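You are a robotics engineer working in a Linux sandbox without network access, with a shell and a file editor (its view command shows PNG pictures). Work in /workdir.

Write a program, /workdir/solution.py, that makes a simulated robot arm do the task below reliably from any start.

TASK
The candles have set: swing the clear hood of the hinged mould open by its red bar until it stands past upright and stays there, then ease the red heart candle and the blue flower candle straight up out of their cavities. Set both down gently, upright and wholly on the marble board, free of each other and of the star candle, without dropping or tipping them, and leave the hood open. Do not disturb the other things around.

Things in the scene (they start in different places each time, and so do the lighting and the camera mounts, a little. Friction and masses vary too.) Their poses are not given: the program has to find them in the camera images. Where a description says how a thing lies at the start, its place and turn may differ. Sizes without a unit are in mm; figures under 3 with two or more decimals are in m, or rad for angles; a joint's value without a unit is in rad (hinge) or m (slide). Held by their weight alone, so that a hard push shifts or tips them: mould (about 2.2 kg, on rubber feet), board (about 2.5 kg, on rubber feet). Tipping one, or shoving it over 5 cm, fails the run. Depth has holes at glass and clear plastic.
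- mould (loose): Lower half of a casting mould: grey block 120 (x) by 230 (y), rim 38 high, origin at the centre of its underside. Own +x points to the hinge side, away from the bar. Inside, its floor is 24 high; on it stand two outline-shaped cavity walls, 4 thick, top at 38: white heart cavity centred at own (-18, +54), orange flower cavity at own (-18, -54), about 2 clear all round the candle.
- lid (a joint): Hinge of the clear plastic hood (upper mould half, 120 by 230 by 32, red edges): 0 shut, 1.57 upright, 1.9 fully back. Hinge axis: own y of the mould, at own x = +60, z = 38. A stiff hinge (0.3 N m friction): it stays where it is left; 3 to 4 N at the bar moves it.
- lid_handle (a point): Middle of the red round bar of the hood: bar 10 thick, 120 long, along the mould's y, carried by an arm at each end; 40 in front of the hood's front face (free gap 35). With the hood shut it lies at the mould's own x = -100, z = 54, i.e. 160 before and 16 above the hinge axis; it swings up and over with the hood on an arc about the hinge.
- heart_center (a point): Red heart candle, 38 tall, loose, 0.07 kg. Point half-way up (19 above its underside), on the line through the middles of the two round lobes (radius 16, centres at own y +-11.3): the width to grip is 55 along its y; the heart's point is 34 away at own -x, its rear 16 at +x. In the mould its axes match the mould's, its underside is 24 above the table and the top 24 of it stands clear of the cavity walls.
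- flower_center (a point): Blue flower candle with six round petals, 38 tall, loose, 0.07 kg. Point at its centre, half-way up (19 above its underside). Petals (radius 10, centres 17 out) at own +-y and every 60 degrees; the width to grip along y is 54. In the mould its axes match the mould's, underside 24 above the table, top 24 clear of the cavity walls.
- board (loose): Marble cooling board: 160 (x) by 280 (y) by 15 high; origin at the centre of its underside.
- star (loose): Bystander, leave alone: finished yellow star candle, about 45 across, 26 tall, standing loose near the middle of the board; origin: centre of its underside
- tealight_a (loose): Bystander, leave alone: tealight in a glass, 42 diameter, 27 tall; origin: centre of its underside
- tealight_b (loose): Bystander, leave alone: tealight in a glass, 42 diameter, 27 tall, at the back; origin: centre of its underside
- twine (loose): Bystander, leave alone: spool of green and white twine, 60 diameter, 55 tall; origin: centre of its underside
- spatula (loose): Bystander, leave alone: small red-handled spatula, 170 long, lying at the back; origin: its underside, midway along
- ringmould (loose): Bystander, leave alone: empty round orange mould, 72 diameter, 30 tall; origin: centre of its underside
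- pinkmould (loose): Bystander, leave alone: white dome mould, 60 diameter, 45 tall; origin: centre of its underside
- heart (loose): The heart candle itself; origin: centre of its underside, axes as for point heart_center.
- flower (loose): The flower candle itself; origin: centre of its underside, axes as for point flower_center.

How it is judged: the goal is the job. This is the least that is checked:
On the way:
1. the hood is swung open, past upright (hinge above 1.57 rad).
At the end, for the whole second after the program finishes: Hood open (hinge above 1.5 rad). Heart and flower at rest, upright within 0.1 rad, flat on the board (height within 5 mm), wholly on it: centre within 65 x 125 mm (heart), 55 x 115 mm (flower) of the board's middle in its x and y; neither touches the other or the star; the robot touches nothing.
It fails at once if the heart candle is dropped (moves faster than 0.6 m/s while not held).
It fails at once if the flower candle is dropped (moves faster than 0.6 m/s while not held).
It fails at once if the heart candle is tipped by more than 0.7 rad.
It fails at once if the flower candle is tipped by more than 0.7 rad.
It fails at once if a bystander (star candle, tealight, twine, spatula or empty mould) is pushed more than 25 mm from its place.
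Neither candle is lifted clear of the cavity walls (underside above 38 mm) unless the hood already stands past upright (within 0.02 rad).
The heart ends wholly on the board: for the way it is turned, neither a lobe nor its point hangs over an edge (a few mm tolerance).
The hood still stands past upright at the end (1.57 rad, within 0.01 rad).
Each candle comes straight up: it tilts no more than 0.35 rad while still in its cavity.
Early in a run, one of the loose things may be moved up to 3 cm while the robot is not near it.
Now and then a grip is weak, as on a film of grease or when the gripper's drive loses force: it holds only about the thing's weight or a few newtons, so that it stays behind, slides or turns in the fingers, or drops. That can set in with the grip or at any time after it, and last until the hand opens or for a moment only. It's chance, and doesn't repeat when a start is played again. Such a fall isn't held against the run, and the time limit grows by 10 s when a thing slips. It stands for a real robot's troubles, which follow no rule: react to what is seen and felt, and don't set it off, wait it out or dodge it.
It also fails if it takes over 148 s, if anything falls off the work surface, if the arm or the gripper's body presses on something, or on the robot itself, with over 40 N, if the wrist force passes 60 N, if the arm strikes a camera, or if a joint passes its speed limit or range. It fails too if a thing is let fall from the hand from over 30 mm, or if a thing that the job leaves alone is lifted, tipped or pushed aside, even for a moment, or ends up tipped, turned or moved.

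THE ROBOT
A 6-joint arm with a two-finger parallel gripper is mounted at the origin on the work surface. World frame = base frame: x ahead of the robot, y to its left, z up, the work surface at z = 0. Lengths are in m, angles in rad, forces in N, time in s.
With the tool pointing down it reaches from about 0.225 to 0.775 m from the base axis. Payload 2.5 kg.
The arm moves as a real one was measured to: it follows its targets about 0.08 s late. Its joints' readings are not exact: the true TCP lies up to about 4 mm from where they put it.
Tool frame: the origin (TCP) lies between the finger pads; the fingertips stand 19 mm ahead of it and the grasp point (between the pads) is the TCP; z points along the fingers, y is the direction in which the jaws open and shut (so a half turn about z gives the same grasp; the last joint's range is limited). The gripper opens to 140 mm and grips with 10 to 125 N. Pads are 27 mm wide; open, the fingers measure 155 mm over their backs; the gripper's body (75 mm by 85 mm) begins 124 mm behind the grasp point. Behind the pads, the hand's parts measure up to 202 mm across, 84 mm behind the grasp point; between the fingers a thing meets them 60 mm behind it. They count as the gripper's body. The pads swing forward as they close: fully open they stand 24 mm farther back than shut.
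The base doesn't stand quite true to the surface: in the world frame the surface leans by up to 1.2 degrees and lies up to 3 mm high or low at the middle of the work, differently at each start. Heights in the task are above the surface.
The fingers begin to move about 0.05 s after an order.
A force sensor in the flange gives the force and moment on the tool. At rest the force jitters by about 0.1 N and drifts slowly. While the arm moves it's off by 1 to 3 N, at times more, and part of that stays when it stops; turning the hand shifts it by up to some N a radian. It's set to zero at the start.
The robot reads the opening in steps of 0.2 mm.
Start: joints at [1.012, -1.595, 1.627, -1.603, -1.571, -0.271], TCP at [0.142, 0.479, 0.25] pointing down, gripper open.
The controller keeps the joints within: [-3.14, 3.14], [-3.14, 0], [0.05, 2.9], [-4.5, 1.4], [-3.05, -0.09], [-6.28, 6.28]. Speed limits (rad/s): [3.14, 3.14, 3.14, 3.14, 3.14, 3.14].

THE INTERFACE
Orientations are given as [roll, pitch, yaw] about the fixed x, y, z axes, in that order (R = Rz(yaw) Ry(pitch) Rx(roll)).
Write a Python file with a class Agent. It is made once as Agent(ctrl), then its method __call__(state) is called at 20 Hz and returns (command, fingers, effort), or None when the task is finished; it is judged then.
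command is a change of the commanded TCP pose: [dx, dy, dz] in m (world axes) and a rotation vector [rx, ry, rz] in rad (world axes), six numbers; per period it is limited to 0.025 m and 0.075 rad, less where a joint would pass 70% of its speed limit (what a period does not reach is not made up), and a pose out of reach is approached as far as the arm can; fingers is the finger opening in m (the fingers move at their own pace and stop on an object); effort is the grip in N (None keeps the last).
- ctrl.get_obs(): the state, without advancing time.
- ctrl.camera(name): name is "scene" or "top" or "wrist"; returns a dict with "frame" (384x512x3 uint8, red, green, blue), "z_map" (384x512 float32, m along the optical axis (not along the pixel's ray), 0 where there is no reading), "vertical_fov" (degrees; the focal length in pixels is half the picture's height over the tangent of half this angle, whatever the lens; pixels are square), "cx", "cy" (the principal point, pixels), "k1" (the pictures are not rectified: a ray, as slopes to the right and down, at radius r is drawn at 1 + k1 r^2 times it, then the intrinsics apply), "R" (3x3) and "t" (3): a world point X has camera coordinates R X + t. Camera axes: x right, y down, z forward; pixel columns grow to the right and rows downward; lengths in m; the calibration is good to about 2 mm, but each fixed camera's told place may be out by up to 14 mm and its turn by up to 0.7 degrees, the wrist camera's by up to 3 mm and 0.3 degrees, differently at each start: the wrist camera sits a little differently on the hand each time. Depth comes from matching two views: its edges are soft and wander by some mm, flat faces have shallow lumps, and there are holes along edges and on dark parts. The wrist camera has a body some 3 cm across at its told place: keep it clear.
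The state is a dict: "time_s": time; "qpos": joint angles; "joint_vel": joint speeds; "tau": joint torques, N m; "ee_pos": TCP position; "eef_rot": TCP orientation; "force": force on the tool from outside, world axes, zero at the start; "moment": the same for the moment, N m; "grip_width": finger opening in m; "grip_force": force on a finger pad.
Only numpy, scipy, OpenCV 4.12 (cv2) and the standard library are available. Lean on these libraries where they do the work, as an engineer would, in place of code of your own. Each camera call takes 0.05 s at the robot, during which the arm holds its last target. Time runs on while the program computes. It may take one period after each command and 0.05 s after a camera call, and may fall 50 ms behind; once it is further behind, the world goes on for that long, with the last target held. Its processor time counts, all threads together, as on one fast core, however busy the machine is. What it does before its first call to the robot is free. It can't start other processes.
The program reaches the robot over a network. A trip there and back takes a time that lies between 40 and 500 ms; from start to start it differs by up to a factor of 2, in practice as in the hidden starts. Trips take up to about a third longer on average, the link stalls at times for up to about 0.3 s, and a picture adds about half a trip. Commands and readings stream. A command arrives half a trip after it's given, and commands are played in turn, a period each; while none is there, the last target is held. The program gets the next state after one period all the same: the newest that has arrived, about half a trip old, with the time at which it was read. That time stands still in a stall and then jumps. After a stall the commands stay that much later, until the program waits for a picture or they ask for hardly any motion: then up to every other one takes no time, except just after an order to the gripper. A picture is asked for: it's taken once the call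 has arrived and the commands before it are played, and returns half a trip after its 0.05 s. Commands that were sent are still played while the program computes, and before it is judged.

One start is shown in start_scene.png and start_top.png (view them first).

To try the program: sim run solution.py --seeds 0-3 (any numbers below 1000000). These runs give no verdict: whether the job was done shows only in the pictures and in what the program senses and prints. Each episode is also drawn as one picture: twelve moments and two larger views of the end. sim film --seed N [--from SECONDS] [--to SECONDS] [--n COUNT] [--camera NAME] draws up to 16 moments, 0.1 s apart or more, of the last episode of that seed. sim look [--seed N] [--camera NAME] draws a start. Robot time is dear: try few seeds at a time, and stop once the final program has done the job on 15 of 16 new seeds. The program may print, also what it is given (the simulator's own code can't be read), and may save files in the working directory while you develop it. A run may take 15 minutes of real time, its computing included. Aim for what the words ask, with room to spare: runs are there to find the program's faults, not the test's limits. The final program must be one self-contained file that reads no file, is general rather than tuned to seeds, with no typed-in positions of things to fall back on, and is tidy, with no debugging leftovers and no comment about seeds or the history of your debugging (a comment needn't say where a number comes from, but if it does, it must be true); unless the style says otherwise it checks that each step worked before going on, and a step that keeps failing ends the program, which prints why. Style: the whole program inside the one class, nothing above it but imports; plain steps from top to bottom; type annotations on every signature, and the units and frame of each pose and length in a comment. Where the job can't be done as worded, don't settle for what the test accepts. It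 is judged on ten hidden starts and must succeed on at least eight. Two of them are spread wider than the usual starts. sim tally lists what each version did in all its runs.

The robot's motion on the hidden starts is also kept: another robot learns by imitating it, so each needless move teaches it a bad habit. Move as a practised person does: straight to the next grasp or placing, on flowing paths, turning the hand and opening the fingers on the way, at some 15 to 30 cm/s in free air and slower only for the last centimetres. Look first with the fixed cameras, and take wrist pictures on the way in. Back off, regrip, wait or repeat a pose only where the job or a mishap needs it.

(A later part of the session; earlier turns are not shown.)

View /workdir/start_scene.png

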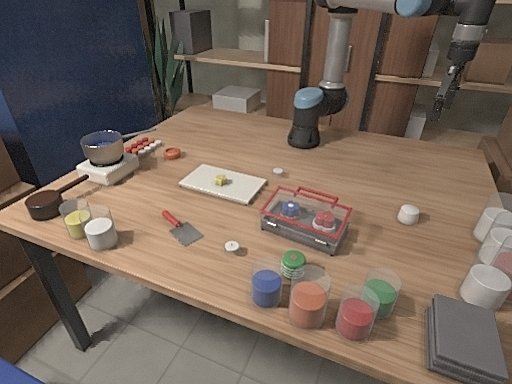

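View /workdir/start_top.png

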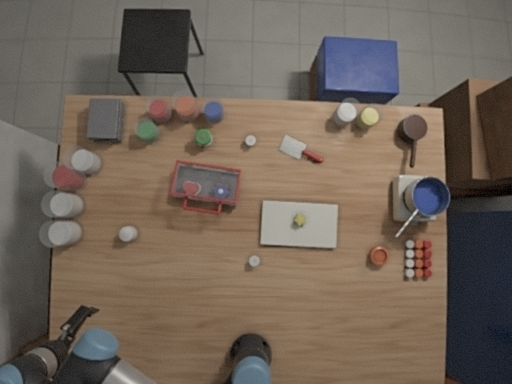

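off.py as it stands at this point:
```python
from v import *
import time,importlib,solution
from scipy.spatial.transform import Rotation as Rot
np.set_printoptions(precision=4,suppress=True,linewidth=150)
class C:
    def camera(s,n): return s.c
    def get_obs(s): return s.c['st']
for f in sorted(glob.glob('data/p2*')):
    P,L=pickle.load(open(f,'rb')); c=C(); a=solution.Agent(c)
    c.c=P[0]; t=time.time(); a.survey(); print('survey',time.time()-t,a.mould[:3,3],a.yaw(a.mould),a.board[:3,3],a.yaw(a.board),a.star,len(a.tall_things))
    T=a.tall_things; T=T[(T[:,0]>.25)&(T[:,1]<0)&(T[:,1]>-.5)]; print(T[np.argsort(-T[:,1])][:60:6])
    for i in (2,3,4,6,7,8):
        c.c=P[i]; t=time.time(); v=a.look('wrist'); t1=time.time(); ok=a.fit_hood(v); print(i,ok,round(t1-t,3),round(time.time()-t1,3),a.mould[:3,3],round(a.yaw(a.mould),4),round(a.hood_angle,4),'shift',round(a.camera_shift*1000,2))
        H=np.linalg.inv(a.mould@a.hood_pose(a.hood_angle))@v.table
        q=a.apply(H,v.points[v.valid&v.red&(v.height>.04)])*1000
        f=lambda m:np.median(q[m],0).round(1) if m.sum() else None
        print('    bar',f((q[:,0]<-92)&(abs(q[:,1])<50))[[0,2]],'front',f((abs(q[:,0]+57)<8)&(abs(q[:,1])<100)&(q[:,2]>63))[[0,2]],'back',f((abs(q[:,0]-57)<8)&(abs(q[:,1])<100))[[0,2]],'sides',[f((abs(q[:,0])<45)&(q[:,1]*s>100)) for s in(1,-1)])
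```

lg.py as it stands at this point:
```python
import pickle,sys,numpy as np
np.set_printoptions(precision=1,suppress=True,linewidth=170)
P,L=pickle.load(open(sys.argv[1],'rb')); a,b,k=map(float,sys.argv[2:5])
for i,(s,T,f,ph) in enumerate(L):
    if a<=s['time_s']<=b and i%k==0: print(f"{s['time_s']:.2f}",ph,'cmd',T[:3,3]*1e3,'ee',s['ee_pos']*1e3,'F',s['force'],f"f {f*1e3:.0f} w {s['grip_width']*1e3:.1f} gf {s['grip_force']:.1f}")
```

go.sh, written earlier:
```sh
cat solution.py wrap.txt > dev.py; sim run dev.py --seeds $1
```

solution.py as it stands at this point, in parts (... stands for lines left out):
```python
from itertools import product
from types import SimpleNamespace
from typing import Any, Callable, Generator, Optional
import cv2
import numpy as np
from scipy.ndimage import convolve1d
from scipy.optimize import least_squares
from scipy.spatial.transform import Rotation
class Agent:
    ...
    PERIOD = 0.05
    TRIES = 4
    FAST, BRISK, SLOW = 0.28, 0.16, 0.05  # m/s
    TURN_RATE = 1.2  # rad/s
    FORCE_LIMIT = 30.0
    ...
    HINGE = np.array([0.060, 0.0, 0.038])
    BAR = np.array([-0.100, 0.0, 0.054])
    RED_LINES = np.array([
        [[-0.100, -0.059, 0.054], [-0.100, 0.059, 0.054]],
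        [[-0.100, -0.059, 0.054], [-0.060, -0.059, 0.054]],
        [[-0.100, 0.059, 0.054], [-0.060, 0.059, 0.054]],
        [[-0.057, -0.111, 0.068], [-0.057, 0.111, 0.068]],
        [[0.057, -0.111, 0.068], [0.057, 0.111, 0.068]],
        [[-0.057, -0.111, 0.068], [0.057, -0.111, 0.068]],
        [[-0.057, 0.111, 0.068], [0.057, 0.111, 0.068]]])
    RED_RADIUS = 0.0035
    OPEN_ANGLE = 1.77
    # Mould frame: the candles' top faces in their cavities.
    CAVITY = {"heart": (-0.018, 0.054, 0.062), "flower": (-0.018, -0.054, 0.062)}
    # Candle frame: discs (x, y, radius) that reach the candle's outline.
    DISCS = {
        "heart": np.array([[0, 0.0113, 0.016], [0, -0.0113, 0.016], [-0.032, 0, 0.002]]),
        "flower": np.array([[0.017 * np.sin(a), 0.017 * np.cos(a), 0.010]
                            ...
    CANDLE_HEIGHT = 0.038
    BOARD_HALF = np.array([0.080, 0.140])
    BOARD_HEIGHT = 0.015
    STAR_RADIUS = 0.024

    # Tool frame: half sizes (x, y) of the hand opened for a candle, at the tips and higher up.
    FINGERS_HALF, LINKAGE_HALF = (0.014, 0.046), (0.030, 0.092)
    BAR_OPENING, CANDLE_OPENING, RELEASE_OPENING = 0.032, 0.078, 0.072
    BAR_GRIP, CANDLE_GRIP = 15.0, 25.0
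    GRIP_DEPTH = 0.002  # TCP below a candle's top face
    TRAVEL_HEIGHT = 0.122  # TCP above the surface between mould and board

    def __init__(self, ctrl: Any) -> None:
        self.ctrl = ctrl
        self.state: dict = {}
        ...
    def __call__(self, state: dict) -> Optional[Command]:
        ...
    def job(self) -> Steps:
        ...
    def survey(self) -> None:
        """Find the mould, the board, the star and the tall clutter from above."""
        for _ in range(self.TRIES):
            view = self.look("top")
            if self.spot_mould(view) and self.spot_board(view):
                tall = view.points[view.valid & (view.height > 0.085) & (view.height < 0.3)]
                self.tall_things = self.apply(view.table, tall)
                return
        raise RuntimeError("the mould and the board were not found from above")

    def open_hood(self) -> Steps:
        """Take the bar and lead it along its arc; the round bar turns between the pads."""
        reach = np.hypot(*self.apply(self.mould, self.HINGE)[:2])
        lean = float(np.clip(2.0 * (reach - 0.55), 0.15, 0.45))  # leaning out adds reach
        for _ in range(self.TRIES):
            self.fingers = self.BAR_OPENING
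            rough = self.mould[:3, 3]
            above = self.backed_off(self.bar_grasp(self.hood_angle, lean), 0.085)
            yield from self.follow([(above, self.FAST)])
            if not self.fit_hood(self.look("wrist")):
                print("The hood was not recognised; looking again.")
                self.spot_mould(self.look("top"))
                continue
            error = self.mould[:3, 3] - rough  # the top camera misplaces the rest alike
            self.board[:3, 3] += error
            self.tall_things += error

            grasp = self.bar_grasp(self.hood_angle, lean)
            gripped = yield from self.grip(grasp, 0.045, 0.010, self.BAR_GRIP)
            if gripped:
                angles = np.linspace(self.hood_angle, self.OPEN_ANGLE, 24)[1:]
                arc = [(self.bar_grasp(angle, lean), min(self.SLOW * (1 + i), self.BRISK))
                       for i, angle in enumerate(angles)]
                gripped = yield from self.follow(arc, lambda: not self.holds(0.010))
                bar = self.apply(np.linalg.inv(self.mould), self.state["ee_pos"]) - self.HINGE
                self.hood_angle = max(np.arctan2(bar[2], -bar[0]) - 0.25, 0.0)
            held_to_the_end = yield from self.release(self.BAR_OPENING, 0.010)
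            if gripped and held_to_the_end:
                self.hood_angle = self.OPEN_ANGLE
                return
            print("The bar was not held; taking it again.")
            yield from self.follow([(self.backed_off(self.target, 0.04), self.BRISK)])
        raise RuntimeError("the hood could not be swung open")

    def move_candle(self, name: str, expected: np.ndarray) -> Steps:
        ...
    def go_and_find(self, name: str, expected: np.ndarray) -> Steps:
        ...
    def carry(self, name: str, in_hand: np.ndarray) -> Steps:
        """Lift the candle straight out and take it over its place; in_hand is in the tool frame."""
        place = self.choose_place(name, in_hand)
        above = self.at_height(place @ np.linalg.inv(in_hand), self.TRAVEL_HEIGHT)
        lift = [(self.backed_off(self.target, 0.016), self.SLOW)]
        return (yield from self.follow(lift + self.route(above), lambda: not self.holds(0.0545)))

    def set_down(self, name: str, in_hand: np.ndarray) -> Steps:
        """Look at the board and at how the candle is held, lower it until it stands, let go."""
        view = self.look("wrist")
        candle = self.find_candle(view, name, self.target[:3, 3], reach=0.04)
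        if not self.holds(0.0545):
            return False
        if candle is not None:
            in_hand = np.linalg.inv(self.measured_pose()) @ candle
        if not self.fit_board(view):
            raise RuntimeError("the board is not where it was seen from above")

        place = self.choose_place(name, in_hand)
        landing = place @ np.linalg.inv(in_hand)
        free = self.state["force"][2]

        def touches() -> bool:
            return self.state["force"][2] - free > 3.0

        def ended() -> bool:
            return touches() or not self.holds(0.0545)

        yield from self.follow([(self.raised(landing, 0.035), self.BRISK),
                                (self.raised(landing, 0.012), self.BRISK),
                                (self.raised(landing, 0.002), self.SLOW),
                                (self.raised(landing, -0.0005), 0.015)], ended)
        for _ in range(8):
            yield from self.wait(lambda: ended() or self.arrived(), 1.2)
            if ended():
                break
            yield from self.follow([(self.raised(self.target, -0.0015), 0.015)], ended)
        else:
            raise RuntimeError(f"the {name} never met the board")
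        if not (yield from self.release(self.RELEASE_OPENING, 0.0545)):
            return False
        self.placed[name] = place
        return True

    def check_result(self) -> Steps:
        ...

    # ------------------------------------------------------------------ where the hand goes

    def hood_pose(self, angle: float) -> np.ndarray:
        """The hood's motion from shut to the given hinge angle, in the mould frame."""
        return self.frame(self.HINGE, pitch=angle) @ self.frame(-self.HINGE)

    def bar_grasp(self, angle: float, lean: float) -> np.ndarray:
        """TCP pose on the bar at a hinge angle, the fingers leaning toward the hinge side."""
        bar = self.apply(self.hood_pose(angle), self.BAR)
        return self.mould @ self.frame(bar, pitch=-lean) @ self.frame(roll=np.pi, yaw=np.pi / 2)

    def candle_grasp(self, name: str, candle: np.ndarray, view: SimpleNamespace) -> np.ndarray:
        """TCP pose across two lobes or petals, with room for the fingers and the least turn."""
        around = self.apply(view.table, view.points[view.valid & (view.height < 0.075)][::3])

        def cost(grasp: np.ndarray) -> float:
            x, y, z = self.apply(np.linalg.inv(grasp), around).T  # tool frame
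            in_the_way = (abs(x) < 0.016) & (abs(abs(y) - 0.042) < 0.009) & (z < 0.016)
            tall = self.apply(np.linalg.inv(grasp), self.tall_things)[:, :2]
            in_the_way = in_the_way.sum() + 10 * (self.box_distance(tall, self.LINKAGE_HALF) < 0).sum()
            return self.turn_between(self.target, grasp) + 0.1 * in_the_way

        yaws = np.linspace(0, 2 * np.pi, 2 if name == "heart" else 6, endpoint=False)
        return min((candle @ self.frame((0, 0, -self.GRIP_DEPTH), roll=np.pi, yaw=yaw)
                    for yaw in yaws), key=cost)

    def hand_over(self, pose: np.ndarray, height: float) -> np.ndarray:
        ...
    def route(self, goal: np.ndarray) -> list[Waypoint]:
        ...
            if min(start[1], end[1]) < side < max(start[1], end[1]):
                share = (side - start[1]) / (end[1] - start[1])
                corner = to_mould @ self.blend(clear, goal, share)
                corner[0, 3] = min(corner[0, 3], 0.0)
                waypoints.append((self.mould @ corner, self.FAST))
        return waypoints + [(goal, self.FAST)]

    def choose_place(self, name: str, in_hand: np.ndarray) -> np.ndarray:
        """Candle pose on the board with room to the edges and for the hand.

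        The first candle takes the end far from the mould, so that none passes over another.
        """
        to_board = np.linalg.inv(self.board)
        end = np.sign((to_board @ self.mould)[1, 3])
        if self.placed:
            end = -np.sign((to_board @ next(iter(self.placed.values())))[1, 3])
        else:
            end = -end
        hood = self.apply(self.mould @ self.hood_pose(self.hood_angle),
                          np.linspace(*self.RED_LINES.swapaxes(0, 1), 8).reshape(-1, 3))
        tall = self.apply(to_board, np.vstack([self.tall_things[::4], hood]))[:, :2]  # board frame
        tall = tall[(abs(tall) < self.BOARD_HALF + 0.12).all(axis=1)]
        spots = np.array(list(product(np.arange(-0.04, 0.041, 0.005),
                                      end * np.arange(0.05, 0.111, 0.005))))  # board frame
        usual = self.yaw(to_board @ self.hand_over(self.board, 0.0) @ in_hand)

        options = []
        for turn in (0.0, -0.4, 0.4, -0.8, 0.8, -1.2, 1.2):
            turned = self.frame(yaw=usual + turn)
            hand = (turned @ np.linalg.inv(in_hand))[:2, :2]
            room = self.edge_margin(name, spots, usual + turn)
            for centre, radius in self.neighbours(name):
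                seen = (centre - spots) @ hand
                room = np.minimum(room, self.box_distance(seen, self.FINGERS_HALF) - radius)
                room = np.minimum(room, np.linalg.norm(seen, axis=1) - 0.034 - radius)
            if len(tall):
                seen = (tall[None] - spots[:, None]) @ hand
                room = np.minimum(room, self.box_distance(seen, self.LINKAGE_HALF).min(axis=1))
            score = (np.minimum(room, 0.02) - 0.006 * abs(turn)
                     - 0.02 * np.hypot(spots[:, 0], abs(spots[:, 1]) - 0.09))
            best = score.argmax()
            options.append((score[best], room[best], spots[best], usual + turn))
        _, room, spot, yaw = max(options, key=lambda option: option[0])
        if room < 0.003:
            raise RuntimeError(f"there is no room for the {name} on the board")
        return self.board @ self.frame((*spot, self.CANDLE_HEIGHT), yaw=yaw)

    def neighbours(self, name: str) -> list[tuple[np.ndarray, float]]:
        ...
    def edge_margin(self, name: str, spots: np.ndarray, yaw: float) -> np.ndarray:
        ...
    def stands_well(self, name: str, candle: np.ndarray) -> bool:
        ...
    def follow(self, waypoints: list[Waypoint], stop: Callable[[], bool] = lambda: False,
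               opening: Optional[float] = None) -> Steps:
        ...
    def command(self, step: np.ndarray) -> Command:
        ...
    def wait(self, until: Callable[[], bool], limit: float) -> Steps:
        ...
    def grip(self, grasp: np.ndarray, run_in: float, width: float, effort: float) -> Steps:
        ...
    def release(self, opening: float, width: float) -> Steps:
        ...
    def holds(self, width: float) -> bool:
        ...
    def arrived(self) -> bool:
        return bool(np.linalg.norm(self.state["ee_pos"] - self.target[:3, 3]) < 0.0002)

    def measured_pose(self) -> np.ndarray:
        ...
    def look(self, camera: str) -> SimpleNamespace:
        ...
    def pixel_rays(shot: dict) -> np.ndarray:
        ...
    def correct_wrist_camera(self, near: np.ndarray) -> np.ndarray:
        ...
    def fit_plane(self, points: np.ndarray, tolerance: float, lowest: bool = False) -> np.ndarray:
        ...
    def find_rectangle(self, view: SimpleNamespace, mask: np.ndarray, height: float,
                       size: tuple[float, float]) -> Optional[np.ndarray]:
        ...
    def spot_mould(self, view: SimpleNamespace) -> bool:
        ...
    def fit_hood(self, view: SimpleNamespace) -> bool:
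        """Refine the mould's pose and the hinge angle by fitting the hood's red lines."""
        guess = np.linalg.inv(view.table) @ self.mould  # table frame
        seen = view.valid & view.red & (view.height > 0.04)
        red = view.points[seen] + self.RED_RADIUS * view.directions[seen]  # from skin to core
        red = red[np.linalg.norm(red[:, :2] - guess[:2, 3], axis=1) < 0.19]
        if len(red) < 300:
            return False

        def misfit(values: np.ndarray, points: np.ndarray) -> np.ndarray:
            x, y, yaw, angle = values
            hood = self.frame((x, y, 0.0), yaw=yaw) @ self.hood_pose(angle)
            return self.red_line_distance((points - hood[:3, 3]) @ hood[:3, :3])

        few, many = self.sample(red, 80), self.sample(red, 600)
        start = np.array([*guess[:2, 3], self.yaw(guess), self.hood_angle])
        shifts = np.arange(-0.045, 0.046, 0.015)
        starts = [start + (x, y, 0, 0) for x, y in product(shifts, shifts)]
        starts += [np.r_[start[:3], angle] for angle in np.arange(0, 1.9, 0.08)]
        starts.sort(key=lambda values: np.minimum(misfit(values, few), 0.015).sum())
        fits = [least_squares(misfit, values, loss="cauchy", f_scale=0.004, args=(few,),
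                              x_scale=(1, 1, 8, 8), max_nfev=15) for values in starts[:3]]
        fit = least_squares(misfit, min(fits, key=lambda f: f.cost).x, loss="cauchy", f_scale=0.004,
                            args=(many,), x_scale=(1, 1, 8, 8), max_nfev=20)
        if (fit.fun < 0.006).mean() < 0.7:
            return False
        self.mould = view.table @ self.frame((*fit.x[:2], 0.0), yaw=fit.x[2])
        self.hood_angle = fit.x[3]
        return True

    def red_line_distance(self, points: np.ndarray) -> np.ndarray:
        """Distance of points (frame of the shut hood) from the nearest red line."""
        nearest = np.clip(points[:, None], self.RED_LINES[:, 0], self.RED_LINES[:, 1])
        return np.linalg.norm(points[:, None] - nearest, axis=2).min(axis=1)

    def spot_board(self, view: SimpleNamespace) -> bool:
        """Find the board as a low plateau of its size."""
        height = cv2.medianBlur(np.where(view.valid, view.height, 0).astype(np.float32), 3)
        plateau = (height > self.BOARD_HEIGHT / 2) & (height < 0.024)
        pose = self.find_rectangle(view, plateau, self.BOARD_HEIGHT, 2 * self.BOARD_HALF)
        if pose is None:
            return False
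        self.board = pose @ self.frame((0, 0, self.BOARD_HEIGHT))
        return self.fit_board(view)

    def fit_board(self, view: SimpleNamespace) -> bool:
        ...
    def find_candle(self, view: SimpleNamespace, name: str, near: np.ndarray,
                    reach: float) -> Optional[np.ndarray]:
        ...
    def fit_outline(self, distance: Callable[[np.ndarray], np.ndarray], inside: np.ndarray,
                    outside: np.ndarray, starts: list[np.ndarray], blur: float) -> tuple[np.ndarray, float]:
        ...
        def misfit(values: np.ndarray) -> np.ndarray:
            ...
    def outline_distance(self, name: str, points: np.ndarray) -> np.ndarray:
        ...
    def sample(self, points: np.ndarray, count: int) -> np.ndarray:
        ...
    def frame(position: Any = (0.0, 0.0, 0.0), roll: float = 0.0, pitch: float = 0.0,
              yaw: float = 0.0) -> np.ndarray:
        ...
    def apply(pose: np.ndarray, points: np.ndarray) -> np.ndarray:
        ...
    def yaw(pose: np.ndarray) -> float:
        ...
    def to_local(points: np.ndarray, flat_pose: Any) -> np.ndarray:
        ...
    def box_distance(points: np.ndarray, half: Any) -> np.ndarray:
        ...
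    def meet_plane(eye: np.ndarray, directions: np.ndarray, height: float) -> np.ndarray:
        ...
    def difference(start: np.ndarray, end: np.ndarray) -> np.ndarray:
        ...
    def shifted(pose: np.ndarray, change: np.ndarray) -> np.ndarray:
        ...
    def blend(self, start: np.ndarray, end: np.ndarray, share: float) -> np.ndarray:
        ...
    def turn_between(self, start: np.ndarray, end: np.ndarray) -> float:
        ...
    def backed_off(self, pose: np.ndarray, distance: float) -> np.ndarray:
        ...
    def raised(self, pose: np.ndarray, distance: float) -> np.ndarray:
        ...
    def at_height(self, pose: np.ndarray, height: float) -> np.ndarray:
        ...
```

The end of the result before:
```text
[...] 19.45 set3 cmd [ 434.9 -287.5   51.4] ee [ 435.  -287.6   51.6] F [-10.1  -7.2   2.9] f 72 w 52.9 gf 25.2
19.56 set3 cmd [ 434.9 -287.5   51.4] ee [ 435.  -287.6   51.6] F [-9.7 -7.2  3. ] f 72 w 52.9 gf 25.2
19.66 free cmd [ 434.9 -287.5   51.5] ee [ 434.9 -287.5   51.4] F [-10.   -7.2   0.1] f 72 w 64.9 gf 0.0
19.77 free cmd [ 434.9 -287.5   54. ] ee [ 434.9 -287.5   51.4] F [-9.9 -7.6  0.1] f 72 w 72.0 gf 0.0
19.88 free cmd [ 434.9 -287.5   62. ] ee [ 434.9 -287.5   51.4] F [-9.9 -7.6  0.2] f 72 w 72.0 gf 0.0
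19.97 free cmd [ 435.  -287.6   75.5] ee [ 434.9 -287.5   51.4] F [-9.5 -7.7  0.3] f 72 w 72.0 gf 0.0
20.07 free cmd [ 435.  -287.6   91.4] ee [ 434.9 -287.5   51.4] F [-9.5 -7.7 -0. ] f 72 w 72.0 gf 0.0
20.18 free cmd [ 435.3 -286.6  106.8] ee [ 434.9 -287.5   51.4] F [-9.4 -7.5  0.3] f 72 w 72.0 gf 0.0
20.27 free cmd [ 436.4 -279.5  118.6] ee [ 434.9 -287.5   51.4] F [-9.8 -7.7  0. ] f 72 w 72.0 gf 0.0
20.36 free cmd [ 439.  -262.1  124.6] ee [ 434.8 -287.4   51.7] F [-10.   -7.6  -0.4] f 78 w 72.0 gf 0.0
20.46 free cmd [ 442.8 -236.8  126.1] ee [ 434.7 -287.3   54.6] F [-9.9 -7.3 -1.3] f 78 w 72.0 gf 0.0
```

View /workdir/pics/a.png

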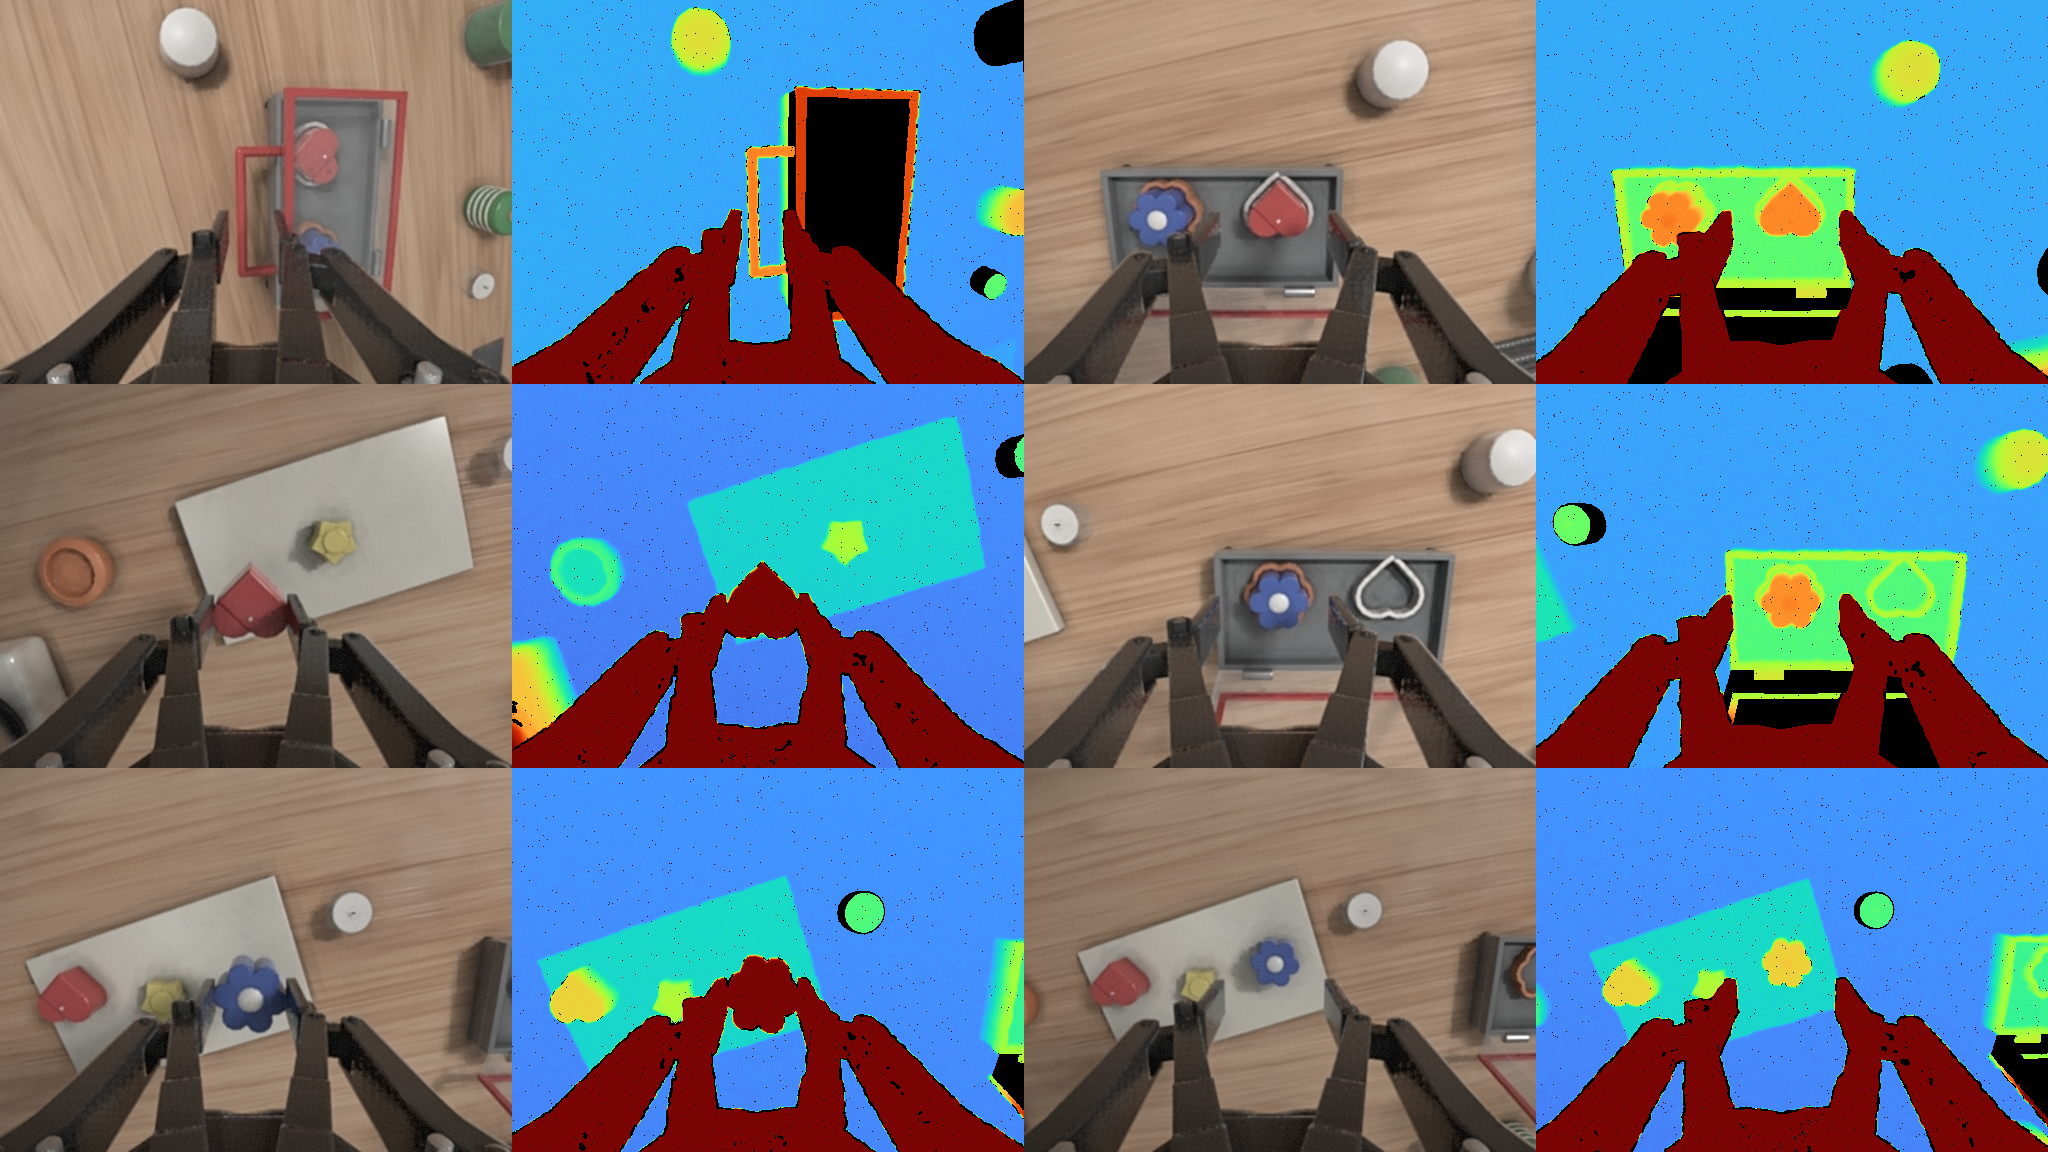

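```bash
cd /workdir; python3 - <<'E'
s=open('solution.py').read()
def rep(a,b):
    global s
    assert s.count(a)==1,(a,s.count(a)); s=s.replace(a,b)
def between(a,b,new):
    global s
    i=s.index(a); j=s.index(b,i); s=s[:i]+new+s[j:]
rep("BAR_GRIP, CANDLE_GRIP = 15.0, 25.0","BAR_GRIP, CANDLE_GRIP = 10.0, 25.0")
rep("RED_RADIUS = 0.0035","RED_RADIUS = np.array([0.005] + [0.004] * 6)")
between('''        seen = view.valid & view.red''','''    def spot_board''','''        seen = view.valid & view.red & (view.height > 0.04)
        seen &= np.linalg.norm(view.points[..., :2] - guess[:2, 3], axis=-1) < 0.19
        if seen.sum() < 300:
            return False
        skin = self.sample(view.points[seen], 600)
        core = self.sample(view.points[seen] + 0.004 * view.directions[seen], 80)

        def misfit(values: np.ndarray, points: np.ndarray = core, radius: Any = 0.0) -> np.ndarray:
            x, y, yaw, angle = values
            hood = self.frame((x, y, 0.0), yaw=yaw) @ self.hood_pose(angle)
            points = ((points - hood[:3, 3]) @ hood[:3, :3])[:, None]  # frame of the shut hood
            nearest = np.clip(points, self.RED_LINES[:, 0], self.RED_LINES[:, 1])
            return (np.linalg.norm(points - nearest, axis=2) - radius).min(axis=1)

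        start = np.array([*guess[:2, 3], self.yaw(guess), self.hood_angle])
        shifts = np.arange(-0.045, 0.046, 0.015)
        starts = [start + (x, y, 0, 0) for x, y in product(shifts, shifts)]
        starts += [np.r_[start[:3], angle] for angle in np.arange(0, 1.9, 0.08)]
        starts.sort(key=lambda values: np.minimum(misfit(values), 0.015).sum())
        options = dict(loss="cauchy", x_scale=(1, 1, 8, 8), max_nfev=20)
        rough = min((least_squares(misfit, values, f_scale=0.004, **options) for values in starts[:3]),
                    key=lambda fit: fit.cost)
        fine = least_squares(misfit, rough.x, f_scale=0.0015, args=(skin, self.RED_RADIUS), **options)
        if (abs(fine.fun) < 0.003).mean() < 0.7:
            return False
        self.mould = view.table @ self.frame((*fine.x[:2], 0.0), yaw=fine.x[2])
        self.hood_angle = fine.x[3]
        return True

''')
between('''        """Take the bar and lead''','''        for _ in range(self.TRIES):''','''        """Take the bar and lead it along its arc; the round bar turns between the pads."""
''')
rep("self.bar_grasp(self.hood_angle, lean), 0.085","self.bar_grasp(self.hood_angle), 0.085")
rep("grasp = self.bar_grasp(self.hood_angle, lean)","grasp = self.bar_grasp(self.hood_angle)")
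rep("self.bar_grasp(angle, lean)","self.bar_grasp(angle)")
between("    def bar_grasp","    def candle_grasp",'''    def bar_grasp(self, angle: float) -> np.ndarray:
        """TCP pose on the bar at a hinge angle.

        The fingers lean toward the hinge: at first so that a pad lifts the bar rather than
        shoves the mould, at the end to reach a far mould. They give way as the bar rolls.
        """
        reach = np.hypot(*self.mould[:2, 3])
        leans = np.clip(2.5 * (reach - 0.37), 0.2, 0.5), np.clip(2.0 * (reach - 0.5), 0.1, 0.45)
        lean = np.interp(angle, (0.0, self.OPEN_ANGLE), leans)
        depth = np.interp(angle, (0.0, 1.0), (0.003, 0.0))  # TCP beyond the bar
        bar = self.mould @ self.frame(self.apply(self.hood_pose(angle), self.BAR), pitch=-lean)
        return bar @ self.frame((0.0, 0.0, -depth), roll=np.pi, yaw=np.pi / 2)

    def obstacles(self) -> np.ndarray:
        """World points of the open hood and the clutter that the hand's linkage could meet."""
        lines = np.linspace(self.RED_LINES[:, 0], self.RED_LINES[:, 1], 10).reshape(-1, 3)
        return np.vstack([self.tall_things, self.apply(self.mould @ self.hood_pose(self.hood_angle), lines)])

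''')
rep("self.apply(np.linalg.inv(grasp), self.tall_things)[:, :2]","self.apply(np.linalg.inv(grasp), self.obstacles())[:, :2]")
between("        hood = self.apply(self.mould @ self.hood_pose(self.hood_angle),","        tall = tall[(abs","""        tall = self.apply(to_board, self.obstacles())[:, :2]  # board frame
""")
rep("def choose_place(self, name: str, in_hand: np.ndarray) -> np.ndarray:","def choose_place(self, name: str, in_hand: np.ndarray, near_hand: bool = False) -> np.ndarray:")
between("        end = np.sign((to_board @ self.mould)","        tall = self.apply(to_board",'''        others = [pose for other, pose in self.placed.items() if other != name]
        end = -np.sign((to_board @ (others[0] if others else self.mould))[1, 3])
        wish = np.array([0.0, 0.09 * end])  # board frame
        usual = self.yaw(to_board @ self.hand_over(self.board, 0.0) @ in_hand)
        if near_hand:
            held = to_board @ self.target @ in_hand
            wish, usual = held[:2, 3], self.yaw(held)
''')
rep('''        usual = self.yaw(to_board @ self.hand_over(self.board, 0.0) @ in_hand)

''','\n')
rep("end * np.arange(0.05, 0.111, 0.005)","end * np.arange(0.05, 0.106, 0.005)")
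rep('''            score = (np.minimum(room, 0.02) - 0.006 * abs(turn)
                     - 0.02 * np.hypot(spots[:, 0], abs(spots[:, 1]) - 0.09))
''','''            score = np.minimum(room, 0.016) - 0.008 * abs(turn) - 0.08 * np.linalg.norm(spots - wish, axis=1)
''')
between("        place = self.choose_place(name, in_hand)\n        landing","        if not (yield from self.release(self.RELEASE",'''        place = self.choose_place(name, in_hand, near_hand=True)
        landing = place @ np.linalg.inv(in_hand)
        hanging = self.state["force"][2]

        def borne(force: float) -> bool:
            return self.state["force"][2] - hanging > force

        def ended() -> bool:
            return borne(8.0) or not self.holds(0.0545)

        descent = [(0.035, self.BRISK), (0.012, self.BRISK), (0.002, self.SLOW), (-0.0007, 0.015)]
        for _ in range(self.TRIES):
            gap = (np.linalg.inv(place) @ self.target @ in_hand)[2, 3]
            yield from self.follow([(self.raised(landing, height), speed)
                                    for height, speed in descent if height < gap - 0.001], ended)
            yield from self.wait(self.arrived, 1.2)
            gap = (np.linalg.inv(place) @ self.target @ in_hand)[2, 3]
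            # A candle that has slid down in the fingers meets the board early.
            if gap < 0.001 or (borne(6.0) and gap < 0.022) or not self.holds(0.0545):
                break
        else:
            raise RuntimeError(f"something stops the {name} above the board")
        if not borne(2.0) and self.holds(0.0545):
            yield from self.follow([(self.raised(self.target, -0.0015), 0.015)])
''')
rep('''        return bool(np.linalg.norm(self.state["ee_pos"] - self.target[:3, 3]) < 0.0002)''','''        """Whether the readings have caught up with a hand that has come to rest at its target."""
        return bool(np.linalg.norm(self.state["ee_pos"] - self.target[:3, 3]) < 0.002
                    and np.abs(self.state["joint_vel"]).max() < 0.008)''')
open('solution.py','w').write(s)
E
OMP_NUM_THREADS=1 python3 off.py | grep  '^[234]' -A1 | cut -c1-110; python3 lg.py data/r_21485206.pkl 29.7 31 2; bash go.sh 1-3
```

```text
2 True 0.026 0.056 [ 0.6142 -0.2058 -0.0019] 0.1988 0.0755 shift -2.21
    bar [-102.    57.6] front [-58.7  71.7] back [55.9 72.2] sides [array([ -2.5, 110.6,  72.4]), array([ -33.
3 True 0.017 0.054 [ 0.6142 -0.2059 -0.0019] 0.1983 0.0765 shift -2.22
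    bar [-102.1   57.5] front [-58.7  71.7] back [55.8 72.3] sides [array([ -3.4, 110.8,  72.2]), array([ -33.
4 True 0.01 0.054 [ 0.6161 -0.2057  0.0005] 0.1955 0.0773 shift -2.02
    bar [-99.7  57.4] front [-57.6  71.7] back [56.7 72.4] sides [array([ -4.8, 110.5,  72.2]), array([  -1.5,
--
2 True 0.024 0.056 [0.5337 0.2465 0.0057] -0.1978 0.0368 shift 0.34
    bar [-103.    58.6] front [-58.6  71.8] back [55.9 72.3] sides [array([ -1.9, 110.6,  72.2]), array([ -21.
3 True 0.012 0.058 [0.5333 0.2466 0.0057] -0.199 0.0378 shift 0.43
    bar [-102.6   58.5] front [-58.3  71.6] back [56.2 72.4] sides [array([ -1.7, 110.5,  72.2]), array([ -20.
4 True 0.009 0.047 [0.536  0.2473 0.0068] -0.2003 0.0377 shift 0.67
    bar [-99.3  57.6] front [-57.4  71.8] back [56.5 72.5] sides [array([-14.1, 109.8,  72.3]), array([  -0.5,
29.75 set5 cmd [ 438.8 -106.5   55.1] ee [ 438.7 -106.5   63.5] F [-10.1  -6.2  -1. ] f 0 w 51.5 gf 27.7
29.77 set5 cmd [ 438.8 -106.5   55.1] ee [ 438.6 -106.5   62.5] F [-10.4  -6.5  -1.1] f 0 w 51.5 gf 27.7
29.82 set5 cmd [ 438.8 -106.5   55.1] ee [ 438.7 -106.5   60.1] F [-10.5  -5.9  -1.1] f 0 w 51.5 gf 27.7
29.92 set5 cmd [ 438.8 -106.5   55.1] ee [ 438.7 -106.5   57.1] F [-10.3  -6.5  -1.2] f 0 w 51.5 gf 27.7
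30.15 set5 cmd [ 438.8 -106.5   55.1] ee [ 439.1 -106.7   55.5] F [-11.2  -6.8   8.3] f 72 w 51.5 gf 28.3
30.15 set5 cmd [ 438.8 -106.5   55.1] ee [ 439.1 -106.7   55.5] F [-11.2  -6.8   8.3] f 72 w 51.5 gf 28.3
30.31 set5 cmd [ 438.8 -106.5   55.1] ee [ 439.1 -106.7   55.5] F [-11.   -6.6   7.9] f 72 w 51.5 gf 28.3
30.43 set5 cmd [ 438.8 -106.5   55.1] ee [ 439.1 -106.7   55.5] F [-11.   -6.3   7.7] f 72 w 51.5 gf 28.3
30.54 set5 cmd [ 438.8 -106.5   55.1] ee [ 439.1 -106.7   55.5] F [-10.8  -6.5   7.8] f 72 w 51.5 gf 28.3
30.64 set5 cmd [ 438.8 -106.5   55.1] ee [ 439.1 -106.7   55.5] F [-10.9  -6.4   7.8] f 72 w 51.5 gf 28.3
30.75 set5 cmd [ 438.8 -106.5   55.1] ee [ 439.1 -106.7   55.5] F [-10.7  -6.7   0. ] f 72 w 53.8 gf 0.1
30.85 free cmd [ 438.8 -106.5   56. ] ee [ 438.8 -106.5   55.1] F [-9.6 -7.2  0.4] f 72 w 71.8 gf 0.0
30.93 free cmd [ 438.8 -106.6   60.9] ee [ 438.8 -106.5   55.1] F [-9.9 -7.4  0.7] f 72 w 72.0 gf 0.0
seed 1: ran (33.79 s, 0.59 s of it while the program computed)
  peaks (forces smoothed over 0.04 s; joint_speed as a share of its limit): {'wrist_N': 12.49, 'joint_speed': 0.4}
  printed:
    0.4 board True [0.414 0.272 0.019] 3.1 d [ 0.  0. -0.] star [9. 6.]
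    4.4 hood True [ 0.615 -0.205 -0.002] 0.2 0.076 shift -2.6
    11.8 heart mould [-14.5  53.2  64.9] yaw -0.02 tilt 0.005
    17.0 heart hand [ 0.2 -1.1 -1.8] yaw 3.13 tilt 0.011
    17.0 board True [0.423 0.251 0.019] 3.1 d [ 6. -2. -2.] star [6. 5.]
    19.2 placed [  5. -90.]
    23.0 flower mould [-14.2 -55.5  64.9] yaw 0.01 tilt 0.004
    28.1 flower hand [-0.5 -2.2 -1.9] yaw -3.12 tilt 0.008
    28.1 board True [0.422 0.251 0.017] 3.1 d [-1.  1. -2.] star [7. 9.]
    30.3 placed [-5. 95.]
    32.2 board True [0.422 0.251 0.017] 3.09 d [-1.  0. -0.] star [7. 7.]
    32.2 heart board [  3.9 -90.1  38. ] yaw -2.88 tilt 0.008
    32.2 flower board [-5.5 93.6 38. ] yaw -2.86 tilt 0.008
    Done: the hood is open and both candles stand on the board.
    /workdir/data/r_21501410.pkl
    {'': 3, 'grip2': 5, 'held2': 12, 'grip3': 17, 'held3': 11, 'set3': 16, 'free': 12, 'grip5': 11, 'held5': 11, 'set5': 15}
seed 2: ran (34.88 s, 0.56 s of it while the program computed)
  peaks (forces smoothed over 0.04 s; joint_speed as a share of its limit): {'wrist_N': 11.29, 'joint_speed': 0.36}
  printed:
    0.6 board True [ 0.485 -0.255  0.018] 2.91 d [ 2. -0.  0.] star [-10.   3.]
    3.6 hood True [0.604 0.149 0.002] -0.15 0.131 shift -0.3
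    11.6 heart mould [-15.6  56.2  62.4] yaw -0.03 tilt 0.003
    17.5 heart hand [ 0.9  0.6 -1.3] yaw 3.1 tilt 0.01
    17.5 board True [ 0.471 -0.261  0.011] 2.92 d [6. 4. 2.] star [-9.  1.]
    20.0 placed [10. 95.]
    23.6 flower mould [-15.4 -50.6  61.7] yaw 1.01 tilt 0.004
    28.4 flower hand [-0.2  1.6 -1.4] yaw 2.05 tilt 0.008
    28.4 board True [ 0.471 -0.258  0.011] 2.92 d [-0.  2.  0.] star [-10.   1.]
    30.9 placed [  0. -90.]
    33.1 board True [ 0.471 -0.26   0.011] 2.91 d [-1. -1.  0.] star [-10.   0.]
    33.1 heart board [ 8.3 95.1 37.9] yaw -3.02 tilt 0.008
    33.1 flower board [ -0.1 -90.1  38. ] yaw -1.98 tilt 0.008
    Done: the hood is open and both candles stand on the board.
    /workdir/data/r_21501305.pkl
    {'': 2, 'grip2': 3, 'held2': 12, 'grip3': 4, 'held3': 5, 'set3': 5, 'free': 5, 'grip5': 3, 'held5': 5, 'set5': 5}
seed 3: ran (30.42 s, 0.56 s of it while the program computed)
  peaks (forces smoothed over 0.04 s; joint_speed as a share of its limit): {'wrist_N': 19.1, 'joint_speed': 0.49}
  printed:
    0.4 board True [0.443 0.092 0.015] 2.98 d [-0.  0.  0.] star [-7.  1.]
    4.2 hood True [ 0.526 -0.219 -0.007] 0.04 0.253 shift -0.5
    11.1 heart mould [-16.2  51.6  65.1] yaw -0.01 tilt 0.007
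    15.6 heart hand [ 0.  -0.6 -1.8] yaw 3.13 tilt 0.013
    15.6 board True [0.44  0.098 0.012] 2.96 d [11. -8.  6.] star [-8. -4.]
    17.7 placed [ 15. -95.]
    20.8 flower mould [-15.8 -56.7  65.2] yaw 0.01 tilt 0.007
    25.0 flower hand [-0.4 -1.3 -1.9] yaw 3.14 tilt 0.009
    25.0 board True [0.439 0.098 0.01 ] 2.97 d [-1.  0. -2.] star [-7. -1.]
    27.0 placed [-0. 90.]
    28.9 board True [0.439 0.098 0.01 ] 2.97 d [-0. -0. -0.] star [-7. -3.]
    28.9 heart board [ 13.8 -95.   38.1] yaw -2.92 tilt 0.009
    28.9 flower board [-0.6 89.4 38.1] yaw -2.94 tilt 0.009
    Done: the hood is open and both candles stand on the board.
    /workdir/data/r_21500857.pkl
    {'': 3, 'grip2': 3, 'held2': 19, 'grip3': 4, 'held3': 5, 'set3': 16, 'free': 4, 'grip5': 4, 'held5': 5, 'set5': 17}
seed 1 drawn, picture: /workdir/pics/film_8_1.png
seed 2 drawn, picture: /workdir/pics/film_8_2.png
seed 3 drawn, picture: /workdir/pics/film_8_3.png
3 run
```

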